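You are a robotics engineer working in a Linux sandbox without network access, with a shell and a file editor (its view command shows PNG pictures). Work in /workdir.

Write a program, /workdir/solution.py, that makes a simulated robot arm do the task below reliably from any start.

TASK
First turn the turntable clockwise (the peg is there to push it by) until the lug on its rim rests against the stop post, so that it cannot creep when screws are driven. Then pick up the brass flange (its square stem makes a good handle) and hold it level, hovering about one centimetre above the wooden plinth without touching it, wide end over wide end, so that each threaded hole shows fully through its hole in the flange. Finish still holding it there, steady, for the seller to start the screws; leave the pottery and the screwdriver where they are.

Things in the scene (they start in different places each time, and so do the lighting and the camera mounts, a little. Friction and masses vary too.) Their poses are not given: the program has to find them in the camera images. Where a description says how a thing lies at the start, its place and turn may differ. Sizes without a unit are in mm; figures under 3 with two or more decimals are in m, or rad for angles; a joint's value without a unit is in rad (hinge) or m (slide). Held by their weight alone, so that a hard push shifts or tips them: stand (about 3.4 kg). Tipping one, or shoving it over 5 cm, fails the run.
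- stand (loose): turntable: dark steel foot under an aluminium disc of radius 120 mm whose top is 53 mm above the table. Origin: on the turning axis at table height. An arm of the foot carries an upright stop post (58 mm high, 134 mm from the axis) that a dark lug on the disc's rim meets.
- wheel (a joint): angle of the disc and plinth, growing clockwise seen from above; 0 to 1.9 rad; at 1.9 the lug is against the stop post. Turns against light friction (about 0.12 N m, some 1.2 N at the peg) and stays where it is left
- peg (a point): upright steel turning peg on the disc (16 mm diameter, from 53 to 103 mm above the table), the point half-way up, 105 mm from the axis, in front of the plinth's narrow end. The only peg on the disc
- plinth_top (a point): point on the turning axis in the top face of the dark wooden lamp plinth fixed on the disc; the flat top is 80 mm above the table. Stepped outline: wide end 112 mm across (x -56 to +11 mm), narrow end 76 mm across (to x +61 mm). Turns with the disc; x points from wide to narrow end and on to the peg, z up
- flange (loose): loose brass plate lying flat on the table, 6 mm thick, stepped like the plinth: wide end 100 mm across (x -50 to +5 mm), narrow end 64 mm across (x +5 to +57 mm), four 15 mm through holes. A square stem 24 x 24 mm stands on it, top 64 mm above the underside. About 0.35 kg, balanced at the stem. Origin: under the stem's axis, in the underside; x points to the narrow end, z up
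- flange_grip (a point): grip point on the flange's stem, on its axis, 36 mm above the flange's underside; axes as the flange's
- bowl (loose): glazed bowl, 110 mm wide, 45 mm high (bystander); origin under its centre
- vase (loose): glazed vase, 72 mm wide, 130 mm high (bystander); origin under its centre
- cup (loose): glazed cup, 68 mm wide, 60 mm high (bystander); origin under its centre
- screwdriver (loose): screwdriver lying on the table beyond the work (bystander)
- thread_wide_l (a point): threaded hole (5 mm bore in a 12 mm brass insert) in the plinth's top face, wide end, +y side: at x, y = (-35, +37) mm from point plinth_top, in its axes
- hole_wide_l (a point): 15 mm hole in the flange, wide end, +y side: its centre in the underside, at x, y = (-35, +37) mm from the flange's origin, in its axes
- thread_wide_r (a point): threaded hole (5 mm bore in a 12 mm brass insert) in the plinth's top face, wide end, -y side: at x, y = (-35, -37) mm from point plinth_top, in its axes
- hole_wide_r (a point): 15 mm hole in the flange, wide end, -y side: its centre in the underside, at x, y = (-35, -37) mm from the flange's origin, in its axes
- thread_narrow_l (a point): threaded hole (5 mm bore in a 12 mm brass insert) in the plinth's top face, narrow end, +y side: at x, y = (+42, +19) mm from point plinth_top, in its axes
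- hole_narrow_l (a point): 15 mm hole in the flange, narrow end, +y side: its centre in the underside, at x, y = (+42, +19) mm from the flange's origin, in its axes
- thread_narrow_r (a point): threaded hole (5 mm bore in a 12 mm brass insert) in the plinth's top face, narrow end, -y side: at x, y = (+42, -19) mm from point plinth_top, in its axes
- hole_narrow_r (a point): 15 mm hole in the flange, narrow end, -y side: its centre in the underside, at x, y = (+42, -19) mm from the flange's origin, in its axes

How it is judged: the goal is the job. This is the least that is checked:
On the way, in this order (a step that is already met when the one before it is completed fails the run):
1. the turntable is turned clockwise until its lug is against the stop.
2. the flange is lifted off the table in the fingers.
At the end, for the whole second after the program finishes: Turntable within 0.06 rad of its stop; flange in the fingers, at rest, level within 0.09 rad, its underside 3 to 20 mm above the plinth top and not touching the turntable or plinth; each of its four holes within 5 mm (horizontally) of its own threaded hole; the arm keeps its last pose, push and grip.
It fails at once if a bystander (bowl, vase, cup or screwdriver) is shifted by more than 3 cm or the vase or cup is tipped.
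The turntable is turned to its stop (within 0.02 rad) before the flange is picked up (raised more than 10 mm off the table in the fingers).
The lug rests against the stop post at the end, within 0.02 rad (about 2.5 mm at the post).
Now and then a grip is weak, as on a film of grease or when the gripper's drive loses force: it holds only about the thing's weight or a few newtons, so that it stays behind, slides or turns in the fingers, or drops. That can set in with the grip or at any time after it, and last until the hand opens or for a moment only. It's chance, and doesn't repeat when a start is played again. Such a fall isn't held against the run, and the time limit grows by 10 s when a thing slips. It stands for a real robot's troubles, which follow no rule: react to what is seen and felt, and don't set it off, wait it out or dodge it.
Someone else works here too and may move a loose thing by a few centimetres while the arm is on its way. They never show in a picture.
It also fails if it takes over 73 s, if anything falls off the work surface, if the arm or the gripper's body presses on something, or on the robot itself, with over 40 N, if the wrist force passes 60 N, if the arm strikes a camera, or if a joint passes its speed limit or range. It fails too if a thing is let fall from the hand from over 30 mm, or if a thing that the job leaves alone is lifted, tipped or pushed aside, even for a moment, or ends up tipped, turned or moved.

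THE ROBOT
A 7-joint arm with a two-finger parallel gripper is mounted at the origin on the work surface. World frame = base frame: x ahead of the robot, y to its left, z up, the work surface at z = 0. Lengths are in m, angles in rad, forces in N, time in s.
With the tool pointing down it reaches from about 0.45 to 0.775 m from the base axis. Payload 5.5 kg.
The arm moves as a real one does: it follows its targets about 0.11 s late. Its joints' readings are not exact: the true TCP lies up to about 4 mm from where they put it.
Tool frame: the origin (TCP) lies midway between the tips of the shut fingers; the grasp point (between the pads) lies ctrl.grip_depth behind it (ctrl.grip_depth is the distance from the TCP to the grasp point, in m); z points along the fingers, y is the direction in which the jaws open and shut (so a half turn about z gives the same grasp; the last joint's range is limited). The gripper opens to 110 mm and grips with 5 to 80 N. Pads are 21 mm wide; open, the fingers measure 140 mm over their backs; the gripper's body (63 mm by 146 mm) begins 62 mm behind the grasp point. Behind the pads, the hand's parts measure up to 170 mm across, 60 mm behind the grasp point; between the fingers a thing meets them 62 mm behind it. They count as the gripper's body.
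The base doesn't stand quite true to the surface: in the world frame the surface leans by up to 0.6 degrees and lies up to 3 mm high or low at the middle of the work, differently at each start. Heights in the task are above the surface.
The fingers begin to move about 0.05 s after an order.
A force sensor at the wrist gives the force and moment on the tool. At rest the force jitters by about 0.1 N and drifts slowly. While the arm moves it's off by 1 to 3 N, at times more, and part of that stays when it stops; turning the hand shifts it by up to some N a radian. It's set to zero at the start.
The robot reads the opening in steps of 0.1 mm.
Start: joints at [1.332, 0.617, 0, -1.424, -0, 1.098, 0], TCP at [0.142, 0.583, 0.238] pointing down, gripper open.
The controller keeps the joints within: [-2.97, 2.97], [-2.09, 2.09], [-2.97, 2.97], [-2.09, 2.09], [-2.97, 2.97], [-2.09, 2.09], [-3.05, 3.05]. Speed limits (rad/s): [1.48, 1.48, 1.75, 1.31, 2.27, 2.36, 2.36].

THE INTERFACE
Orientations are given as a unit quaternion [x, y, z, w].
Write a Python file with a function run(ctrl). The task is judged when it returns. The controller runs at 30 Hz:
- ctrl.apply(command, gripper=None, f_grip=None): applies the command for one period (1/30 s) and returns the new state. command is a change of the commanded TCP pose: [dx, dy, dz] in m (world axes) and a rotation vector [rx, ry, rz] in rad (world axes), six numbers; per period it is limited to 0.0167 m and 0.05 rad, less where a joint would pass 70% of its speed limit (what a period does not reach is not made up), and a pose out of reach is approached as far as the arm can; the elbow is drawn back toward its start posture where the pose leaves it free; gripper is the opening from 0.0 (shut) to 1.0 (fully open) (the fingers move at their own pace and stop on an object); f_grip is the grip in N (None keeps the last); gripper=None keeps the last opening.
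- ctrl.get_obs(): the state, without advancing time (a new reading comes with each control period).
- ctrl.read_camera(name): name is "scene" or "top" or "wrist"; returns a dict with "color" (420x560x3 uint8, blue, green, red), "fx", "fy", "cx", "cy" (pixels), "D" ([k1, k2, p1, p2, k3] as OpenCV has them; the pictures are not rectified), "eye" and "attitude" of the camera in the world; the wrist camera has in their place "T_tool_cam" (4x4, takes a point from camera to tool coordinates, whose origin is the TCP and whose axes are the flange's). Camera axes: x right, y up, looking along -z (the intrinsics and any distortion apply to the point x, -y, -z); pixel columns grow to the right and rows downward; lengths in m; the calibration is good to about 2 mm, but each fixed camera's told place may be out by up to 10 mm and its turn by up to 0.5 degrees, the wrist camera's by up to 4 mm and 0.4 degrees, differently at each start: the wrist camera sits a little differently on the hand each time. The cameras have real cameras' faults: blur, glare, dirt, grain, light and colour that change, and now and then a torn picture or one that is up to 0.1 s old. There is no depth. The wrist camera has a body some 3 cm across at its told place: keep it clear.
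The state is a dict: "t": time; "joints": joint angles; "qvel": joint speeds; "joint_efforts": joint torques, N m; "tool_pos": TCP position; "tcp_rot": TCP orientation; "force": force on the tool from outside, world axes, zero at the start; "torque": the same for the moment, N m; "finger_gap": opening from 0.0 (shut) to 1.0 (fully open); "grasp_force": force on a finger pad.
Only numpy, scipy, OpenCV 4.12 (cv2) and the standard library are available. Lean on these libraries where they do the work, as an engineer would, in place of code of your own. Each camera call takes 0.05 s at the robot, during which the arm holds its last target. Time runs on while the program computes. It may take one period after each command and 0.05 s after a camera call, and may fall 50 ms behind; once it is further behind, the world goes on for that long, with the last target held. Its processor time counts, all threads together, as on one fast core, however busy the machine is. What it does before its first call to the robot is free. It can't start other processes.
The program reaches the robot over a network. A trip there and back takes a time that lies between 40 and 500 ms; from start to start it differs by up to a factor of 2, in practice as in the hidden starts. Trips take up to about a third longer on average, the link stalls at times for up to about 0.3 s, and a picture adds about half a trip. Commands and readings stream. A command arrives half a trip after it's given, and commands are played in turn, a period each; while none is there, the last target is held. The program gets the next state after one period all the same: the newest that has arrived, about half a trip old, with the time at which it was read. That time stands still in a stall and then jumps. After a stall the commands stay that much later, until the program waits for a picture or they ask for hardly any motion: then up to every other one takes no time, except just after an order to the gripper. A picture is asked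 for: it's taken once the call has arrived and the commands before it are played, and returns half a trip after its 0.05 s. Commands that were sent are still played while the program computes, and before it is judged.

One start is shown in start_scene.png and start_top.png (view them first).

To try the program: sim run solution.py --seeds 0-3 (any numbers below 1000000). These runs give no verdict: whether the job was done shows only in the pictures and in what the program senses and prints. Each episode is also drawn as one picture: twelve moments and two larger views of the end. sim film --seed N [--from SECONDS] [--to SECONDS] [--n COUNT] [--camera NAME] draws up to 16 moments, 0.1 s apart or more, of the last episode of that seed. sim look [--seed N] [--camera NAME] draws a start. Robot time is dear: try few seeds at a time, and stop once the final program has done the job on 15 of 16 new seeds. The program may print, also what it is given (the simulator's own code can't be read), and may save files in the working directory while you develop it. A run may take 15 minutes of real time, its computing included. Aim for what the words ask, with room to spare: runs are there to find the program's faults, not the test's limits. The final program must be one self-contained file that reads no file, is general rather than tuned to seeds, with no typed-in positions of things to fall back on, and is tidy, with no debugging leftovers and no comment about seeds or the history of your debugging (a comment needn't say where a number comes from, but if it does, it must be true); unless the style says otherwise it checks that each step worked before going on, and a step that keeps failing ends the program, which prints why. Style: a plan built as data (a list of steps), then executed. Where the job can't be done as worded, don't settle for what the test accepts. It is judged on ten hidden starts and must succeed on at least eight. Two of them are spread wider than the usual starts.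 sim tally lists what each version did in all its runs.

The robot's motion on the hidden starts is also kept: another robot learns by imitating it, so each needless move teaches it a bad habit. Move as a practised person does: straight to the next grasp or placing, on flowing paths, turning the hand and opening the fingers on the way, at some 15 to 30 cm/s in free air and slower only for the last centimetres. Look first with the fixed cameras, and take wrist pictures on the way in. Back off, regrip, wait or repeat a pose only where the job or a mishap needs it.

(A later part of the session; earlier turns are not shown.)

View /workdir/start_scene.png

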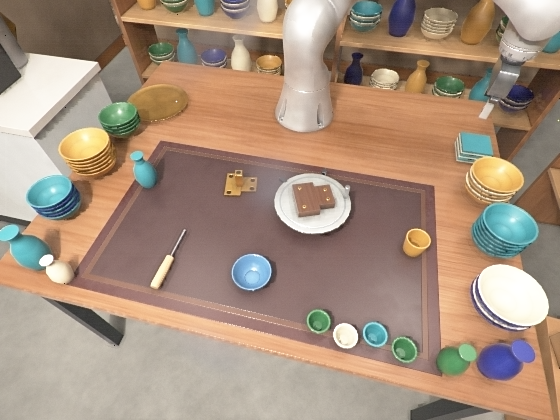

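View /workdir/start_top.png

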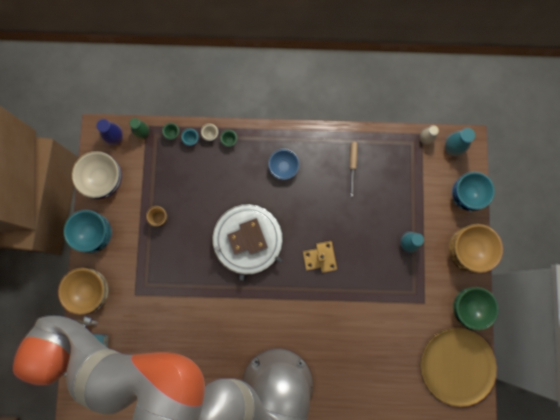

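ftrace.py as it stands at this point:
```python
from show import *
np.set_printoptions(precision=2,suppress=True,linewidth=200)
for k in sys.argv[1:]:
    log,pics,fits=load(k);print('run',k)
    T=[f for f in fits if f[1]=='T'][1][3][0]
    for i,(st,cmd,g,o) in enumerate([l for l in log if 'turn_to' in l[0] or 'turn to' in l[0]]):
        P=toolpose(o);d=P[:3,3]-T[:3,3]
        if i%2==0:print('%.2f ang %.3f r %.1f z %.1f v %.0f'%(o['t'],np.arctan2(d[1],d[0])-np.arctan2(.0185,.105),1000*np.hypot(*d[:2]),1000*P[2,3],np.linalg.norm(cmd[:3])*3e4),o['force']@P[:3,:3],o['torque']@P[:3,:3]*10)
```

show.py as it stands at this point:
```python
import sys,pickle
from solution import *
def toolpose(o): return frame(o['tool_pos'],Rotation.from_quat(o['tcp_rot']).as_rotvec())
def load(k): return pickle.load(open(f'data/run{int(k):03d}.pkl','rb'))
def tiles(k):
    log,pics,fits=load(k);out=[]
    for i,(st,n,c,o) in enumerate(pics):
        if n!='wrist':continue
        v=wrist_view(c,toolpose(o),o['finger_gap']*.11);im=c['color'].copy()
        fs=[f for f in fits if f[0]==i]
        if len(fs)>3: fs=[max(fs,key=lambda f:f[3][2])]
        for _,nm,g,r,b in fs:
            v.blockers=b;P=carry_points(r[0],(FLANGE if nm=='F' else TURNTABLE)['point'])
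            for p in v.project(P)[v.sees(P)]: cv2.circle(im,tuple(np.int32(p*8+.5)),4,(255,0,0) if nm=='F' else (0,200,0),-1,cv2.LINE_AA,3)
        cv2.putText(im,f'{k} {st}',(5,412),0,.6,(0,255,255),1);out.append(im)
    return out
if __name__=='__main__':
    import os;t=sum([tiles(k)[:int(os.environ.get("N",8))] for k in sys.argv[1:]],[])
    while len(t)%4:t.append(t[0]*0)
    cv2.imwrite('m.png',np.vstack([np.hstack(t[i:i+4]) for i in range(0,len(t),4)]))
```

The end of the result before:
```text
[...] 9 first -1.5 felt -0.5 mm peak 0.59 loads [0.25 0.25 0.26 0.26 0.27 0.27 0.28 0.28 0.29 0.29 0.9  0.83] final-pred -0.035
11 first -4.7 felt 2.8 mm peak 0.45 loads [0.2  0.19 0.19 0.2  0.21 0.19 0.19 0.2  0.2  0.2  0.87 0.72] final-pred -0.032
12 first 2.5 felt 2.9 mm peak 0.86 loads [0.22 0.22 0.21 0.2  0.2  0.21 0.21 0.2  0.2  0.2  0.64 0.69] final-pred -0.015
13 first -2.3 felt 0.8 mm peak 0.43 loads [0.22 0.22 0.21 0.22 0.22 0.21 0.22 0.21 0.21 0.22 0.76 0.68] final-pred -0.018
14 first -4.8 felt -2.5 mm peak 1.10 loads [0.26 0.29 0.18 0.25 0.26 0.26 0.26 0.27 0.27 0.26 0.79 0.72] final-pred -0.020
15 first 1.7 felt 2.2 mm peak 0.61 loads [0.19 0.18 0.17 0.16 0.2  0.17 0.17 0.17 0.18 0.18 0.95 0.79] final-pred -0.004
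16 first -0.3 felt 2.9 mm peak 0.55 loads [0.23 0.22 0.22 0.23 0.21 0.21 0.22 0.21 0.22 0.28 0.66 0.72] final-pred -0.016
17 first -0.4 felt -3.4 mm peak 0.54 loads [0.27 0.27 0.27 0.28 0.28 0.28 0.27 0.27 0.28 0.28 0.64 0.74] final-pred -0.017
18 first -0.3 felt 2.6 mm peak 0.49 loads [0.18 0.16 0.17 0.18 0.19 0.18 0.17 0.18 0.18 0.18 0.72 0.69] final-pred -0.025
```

```bash
cd /workdir; python3 ftrace.py 14 | sed -n 14,32p;  python3 ftrace.py 12 | sed -n 14,30p; python3 -c "
from show import *
np.set_printoptions(precision=3,suppress=True,linewidth=220)
for k in (14,18):
  log,pics,fits=load(k)
  for i,nm,g,r,b in fits: print(k,i,pics[i][0],nm,r[0][:3,3],round(yaw_of(r[0]),3),r[1:])
log,pics,fits=load(14)
for st,cmd,g,o in log:
  if 4.8<o['t']<5.4: R=toolpose(o)[:3,:3];print(o['t'],o['force'].round(1),(o['torque']@R).round(2))
" | cut -c1-150; python3 show.py 14 18
```

View /workdir/m.png

```text
4.06 ang 2.034 r 106.6 z 96.9 v 88 [-0.17  0.21  1.58] [-0.02  0.03 -0.08]
4.12 ang 2.025 r 106.6 z 88.1 v 57 [-0.34  0.87  2.6 ] [ 0.03  0.18 -0.07]
4.19 ang 2.009 r 106.5 z 81.6 v 51 [-0.03  0.47  1.32] [0.07 0.25 0.01]
4.26 ang 1.987 r 106.5 z 77.8 v 63 [0.8  1.15 0.39] [-0.02  0.21 -0.08]
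4.33 ang 1.958 r 106.5 z 76.1 v 83 [1.1  0.69 0.09] [-0.04  0.11 -0.13]
4.39 ang 1.921 r 106.4 z 75.6 v 106 [ 1.12 -0.28 -0.49] [-0.13  0.28 -0.06]
4.46 ang 1.872 r 106.2 z 75.5 v 122 [ 1.89 -1.61 -0.33] [-0.06  0.38 -0.12]
4.53 ang 1.813 r 106.1 z 75.4 v 129 [ 4.64  2.02 -0.51] [-3.    4.43 -0.25]
4.59 ang 1.741 r 106.0 z 75.4 v 129 [ 2.24 -1.16  0.44] [-2.92  4.32 -0.13]
4.66 ang 1.662 r 106.0 z 75.4 v 129 [ 3.03  0.75 -0.18] [-2.92  4.05  0.01]
4.72 ang 1.582 r 105.9 z 75.4 v 129 [1.54 0.96 1.32] [-2.61  3.99 -0.15]
4.79 ang 1.500 r 105.9 z 75.4 v 129 [2.46 1.84 0.99] [-2.94  3.98 -0.17]
4.80 ang 1.490 r 105.9 z 75.4 v 129 [ 1.93  1.48 -0.29] [-3.27  3.93 -0.12]
4.80 ang 1.490 r 105.9 z 75.4 v 129 [ 1.93  1.48 -0.29] [-3.27  3.93 -0.12]
4.80 ang 1.490 r 105.9 z 75.4 v 129 [ 1.93  1.48 -0.29] [-3.27  3.93 -0.12]
5.05 ang 1.327 r 106.0 z 75.4 v 129 [ 1.    0.43 -0.95] [-1.12  2.02 -0.13]
5.12 ang 1.325 r 106.1 z 75.4 v 128 [ 4.5  -0.03 -0.84] [-0.59  4.9  -0.4 ]
5.18 ang 1.299 r 106.1 z 75.4 v 125 [ 6.14  1.89 -0.38] [-2.7   6.39 -0.55]
8.07 ang 2.853 r 31.1 z 251.4 v 5 [0.2  0.25 0.05] [ 0.12 -0.06 -0.15]
5.15 ang 1.948 r 106.4 z 100.2 v 83 [ 0.71 -0.56  0.37] [ 0.92 -1.01  0.1 ]
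5.22 ang 1.937 r 106.6 z 90.2 v 54 [-0.35 -0.86  1.77] [ 0.93 -0.93  0.05]
5.28 ang 1.923 r 106.6 z 84.4 v 49 [ 0.19 -1.19  1.87] [ 0.94 -1.    0.18]
5.35 ang 1.902 r 106.5 z 80.4 v 52 [-0.32 -0.24  1.94] [ 0.84 -0.97  0.09]
5.42 ang 1.875 r 106.5 z 78.5 v 62 [-0.47 -0.45  0.97] [ 0.69 -0.89  0.02]
5.48 ang 1.844 r 106.5 z 77.9 v 80 [ 1.42 -0.51  0.76] [ 0.5  -0.77  0.13]
5.55 ang 1.809 r 106.4 z 77.7 v 101 [ 1.02 -0.82 -0.57] [1.45 1.01 0.12]
5.62 ang 1.759 r 106.2 z 77.7 v 117 [ 2.78 -1.7   0.44] [2.64 2.75 0.12]
5.68 ang 1.710 r 106.1 z 77.7 v 125 [ 3.28 -3.52  1.71] [2.17 3.21 0.08]
5.76 ang 1.635 r 106.0 z 77.7 v 127 [ 2.53 -1.84  1.01] [1.65 3.44 0.03]
5.82 ang 1.570 r 106.0 z 77.7 v 127 [ 2.27 -0.83  2.37] [1.36 3.62 0.15]
5.88 ang 1.492 r 105.9 z 77.6 v 124 [1.53 0.94 2.35] [0.57 3.68 0.13]
5.95 ang 1.412 r 105.9 z 77.6 v 116 [ 2.68 -0.55  0.77] [1.44 3.4  0.2 ]
6.02 ang 1.333 r 105.9 z 77.7 v 103 [ 0.52 -0.3   1.46] [2.05 3.28 0.1 ]
6.09 ang 1.248 r 105.9 z 77.7 v 88 [ 0.25 -0.95  1.05] [2.19 2.86 0.22]
6.16 ang 1.179 r 106.0 z 77.7 v 72 [ 0.16 -1.54  1.46] [2.   2.62 0.25]
6.22 ang 1.119 r 106.2 z 77.7 v 57 [ 1.13 -0.49  0.01] [1.88 2.32 0.22]
14 0 survey T [0.506 0.121 0.08 ] 1.894 (np.float64(0.9769736842105263), 297)
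14 0 survey F [ 0.459 -0.274 -0.   ] -1.35 (np.float64(1.0), 232)
14 1 sight the turntable T [0.505 0.119 0.081] 1.89 (np.float64(0.9550561797752809), 170)
14 2 look the turntable over T [0.505 0.118 0.082] 0.867 (np.float64(0.9743589743589743), 266)
14 3 sight the flange F [ 0.467 -0.277  0.003] -1.35 (np.float64(0.9655172413793104), 196)
14 4 sight the plinth F [0.483 0.112 0.125] 0.403 (np.float64(0.8373983739837398), 103)
14 4 sight the plinth T [0.506 0.119 0.082] 0.399 (np.float64(0.9411764705882353), 144)
14 5 hover F [0.506 0.119 0.094] 0.4 (np.float64(0.8455284552845529), 104)
14 5 hover T [0.505 0.118 0.082] 0.398 (np.float64(0.7142857142857143), 60)
18 0 survey T [ 0.642 -0.19   0.08 ] 2.755 (np.float64(0.8453947368421053), 257)
18 0 survey F [ 0.607  0.278 -0.   ] 2.599 (np.float64(1.0), 232)
18 1 sight the turntable T [ 0.645 -0.2    0.083] 2.742 (np.float64(0.9683544303797469), 153)
18 2 sight the flange F [0.61  0.272 0.004] 2.585 (np.float64(0.9949494949494949), 197)
18 3 sight the plinth F [ 0.657 -0.181  0.127] 0.954 (np.float64(0.9245283018867925), 98)
18 3 sight the plinth T [ 0.643 -0.199  0.084] 0.95 (np.float64(0.45652173913043476), 63)
18 4 sight the plinth F [ 0.657 -0.181  0.127] 0.954 (np.float64(0.9150943396226415), 97)
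18 4 sight the plinth T [ 0.643 -0.199  0.085] 0.951 (np.float64(0.45652173913043476), 63)
18 5 look the plinth over F [ 0.674 -0.159  0.193] 0.951 (np.float64(0.9150943396226415), 97)
18 5 look the plinth over T [ 0.645 -0.196  0.084] 0.954 (np.float64(0.9419354838709677), 146)
18 6 hover F [ 0.645 -0.197  0.096] 0.956 (np.float64(0.8301886792452831), 88)
18 6 hover T [ 0.646 -0.195  0.084] 0.954 (np.float64(0.7647058823529411), 52)
5.05 [-0.9  0.7  1. ] [-0.11  0.2  -0.01]
5.0917 [-0.9  0.8  0.7] [-0.1   0.21 -0.01]
5.125 [-4.4  1.1  0.8] [-0.06  0.49 -0.04]
5.1583 [-7.   1.8  1.9] [-0.15  0.68 -0.05]
5.1833 [-5.4  3.5  0.4] [-0.27  0.64 -0.06]
5.2167 [-2.9  3.8 -0.4] [-0.55  0.56 -0.04]
5.2583 [-2.1  3.5 -0.6] [-0.51  0.48 -0.03]
5.2917 [-0.9  2.1 -0.7] [-0.52  0.45 -0.05]
5.3167 [ 0.3  2.1 -0.5] [-0.51  0.44 -0.04]
5.3583 [ 0.4  3.7 -1.5] [-0.53  0.43 -0.03]
5.3917 [ 0.9  3.5 -2. ] [-0.53  0.43 -0.04]
```

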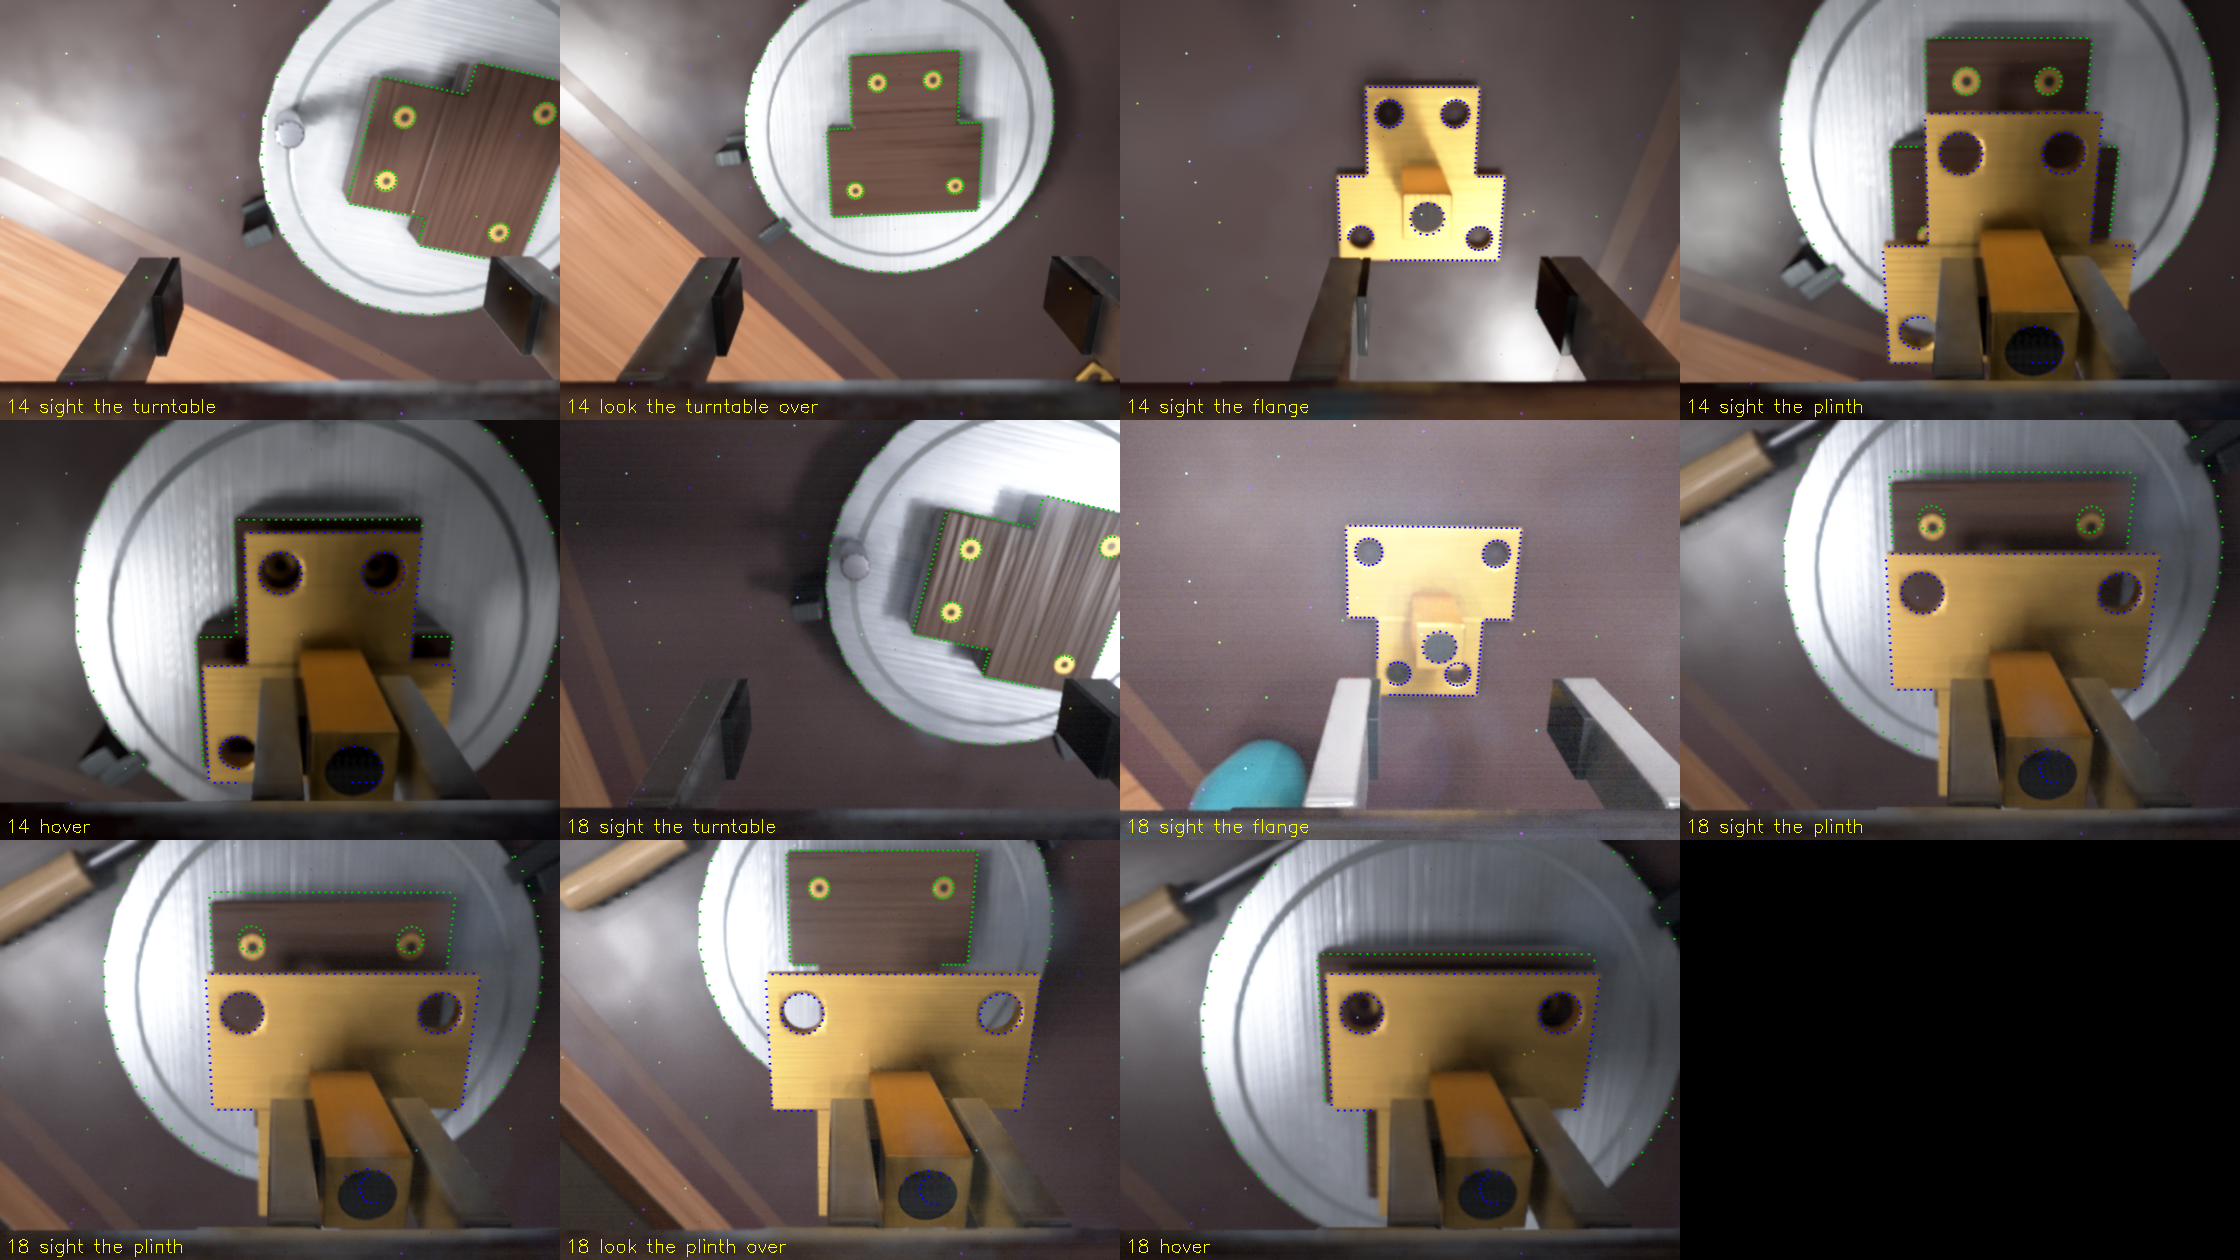

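```bash
cd /workdir; cat > t3.py <<'E'
from show import *
np.set_printoptions(precision=4,suppress=True,linewidth=220)
log,pics,fits=load(18)
i,nm,g,r,b=[f for f in fits if f[0]==3 and f[1]=='T'][0]
st,n,c,o=pics[i];v=wrist_view(c,toolpose(o),o['finger_gap']*.11);v.blockers=b
print(g[:3,3],yaw_of(g))
for w in [(10,),(10,6),(10,10,6,3,3),(14,10,6,3,3)]:
    f=v.fit(TURNTABLE,g,LYING,w);print(w,f.pose[:3,3],f[1:])
good=frame([.645,-.196,.084],.954*UP)
print(v.search(TURNTABLE,good,0,[0],.003)[0],v.search(TURNTABLE,g,0,[0],.003)[0], v.fit(TURNTABLE,good,LYING))
for cell in (.003,.002):
  s,p=v.search(TURNTABLE,good,.02,np.linspace(-.1,.1,5),cell);print(s,p[:3,3],yaw_of(p))
E
python3 t3.py
```

```text
[ 0.6427 -0.1985  0.0829] 0.9525091363559339
(10,) [ 0.6436 -0.1987  0.0847] (np.float64(0.5797101449275363), 80)
(10, 6) [ 0.6435 -0.1989  0.0848] (np.float64(0.5071428571428571), 71)
(10, 10, 6, 3, 3) [ 0.6434 -0.1993  0.0845] (np.float64(0.463768115942029), 64)
(14, 10, 6, 3, 3) [ 0.6434 -0.1993  0.0845] (np.float64(0.45652173913043476), 63)
0.3820478288750899 0.3982444060476203 Fit(pose=array([[ 0.5832, -0.8123, -0.0042,  0.6455],
       [ 0.8123,  0.5832,  0.0031, -0.1963],
       [-0.    , -0.0052,  1.    ,  0.0838],
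       [ 0.    ,  0.    ,  0.    ,  1.    ]]), quality=np.float64(0.8840579710144928), found=122)
0.4010428880390368 [ 0.6433 -0.1984  0.084 ] 0.954
0.38591969640631424 [ 0.6438 -0.1976  0.084 ] 0.954
```

```bash
cd /workdir; cat >> t3.py <<'E'
fe=View._find_edges
im=cv2.resize(c['color'],None,fx=3,fy=3,interpolation=cv2.INTER_CUBIC)
def f2(s,m,px,ac,w):
    o,st=fe(s,m,px,ac,w)
    for p,a,k,q in zip(px,ac,o,st): cv2.line(im,tuple(np.int32(p*3+1)),tuple(np.int32((p+a*k)*3+1)),(0,255,0) if q>6 else (0,0,255),1);cv2.circle(im,tuple(np.int32(p*3+1)),2,(255,0,0),-1)
    return o,st
View._find_edges=f2
v.fit(TURNTABLE,g,LYING,(10,));cv2.imwrite('m.png',im)
E
python3 t3.py >/dev/null
```

View /workdir/m.png

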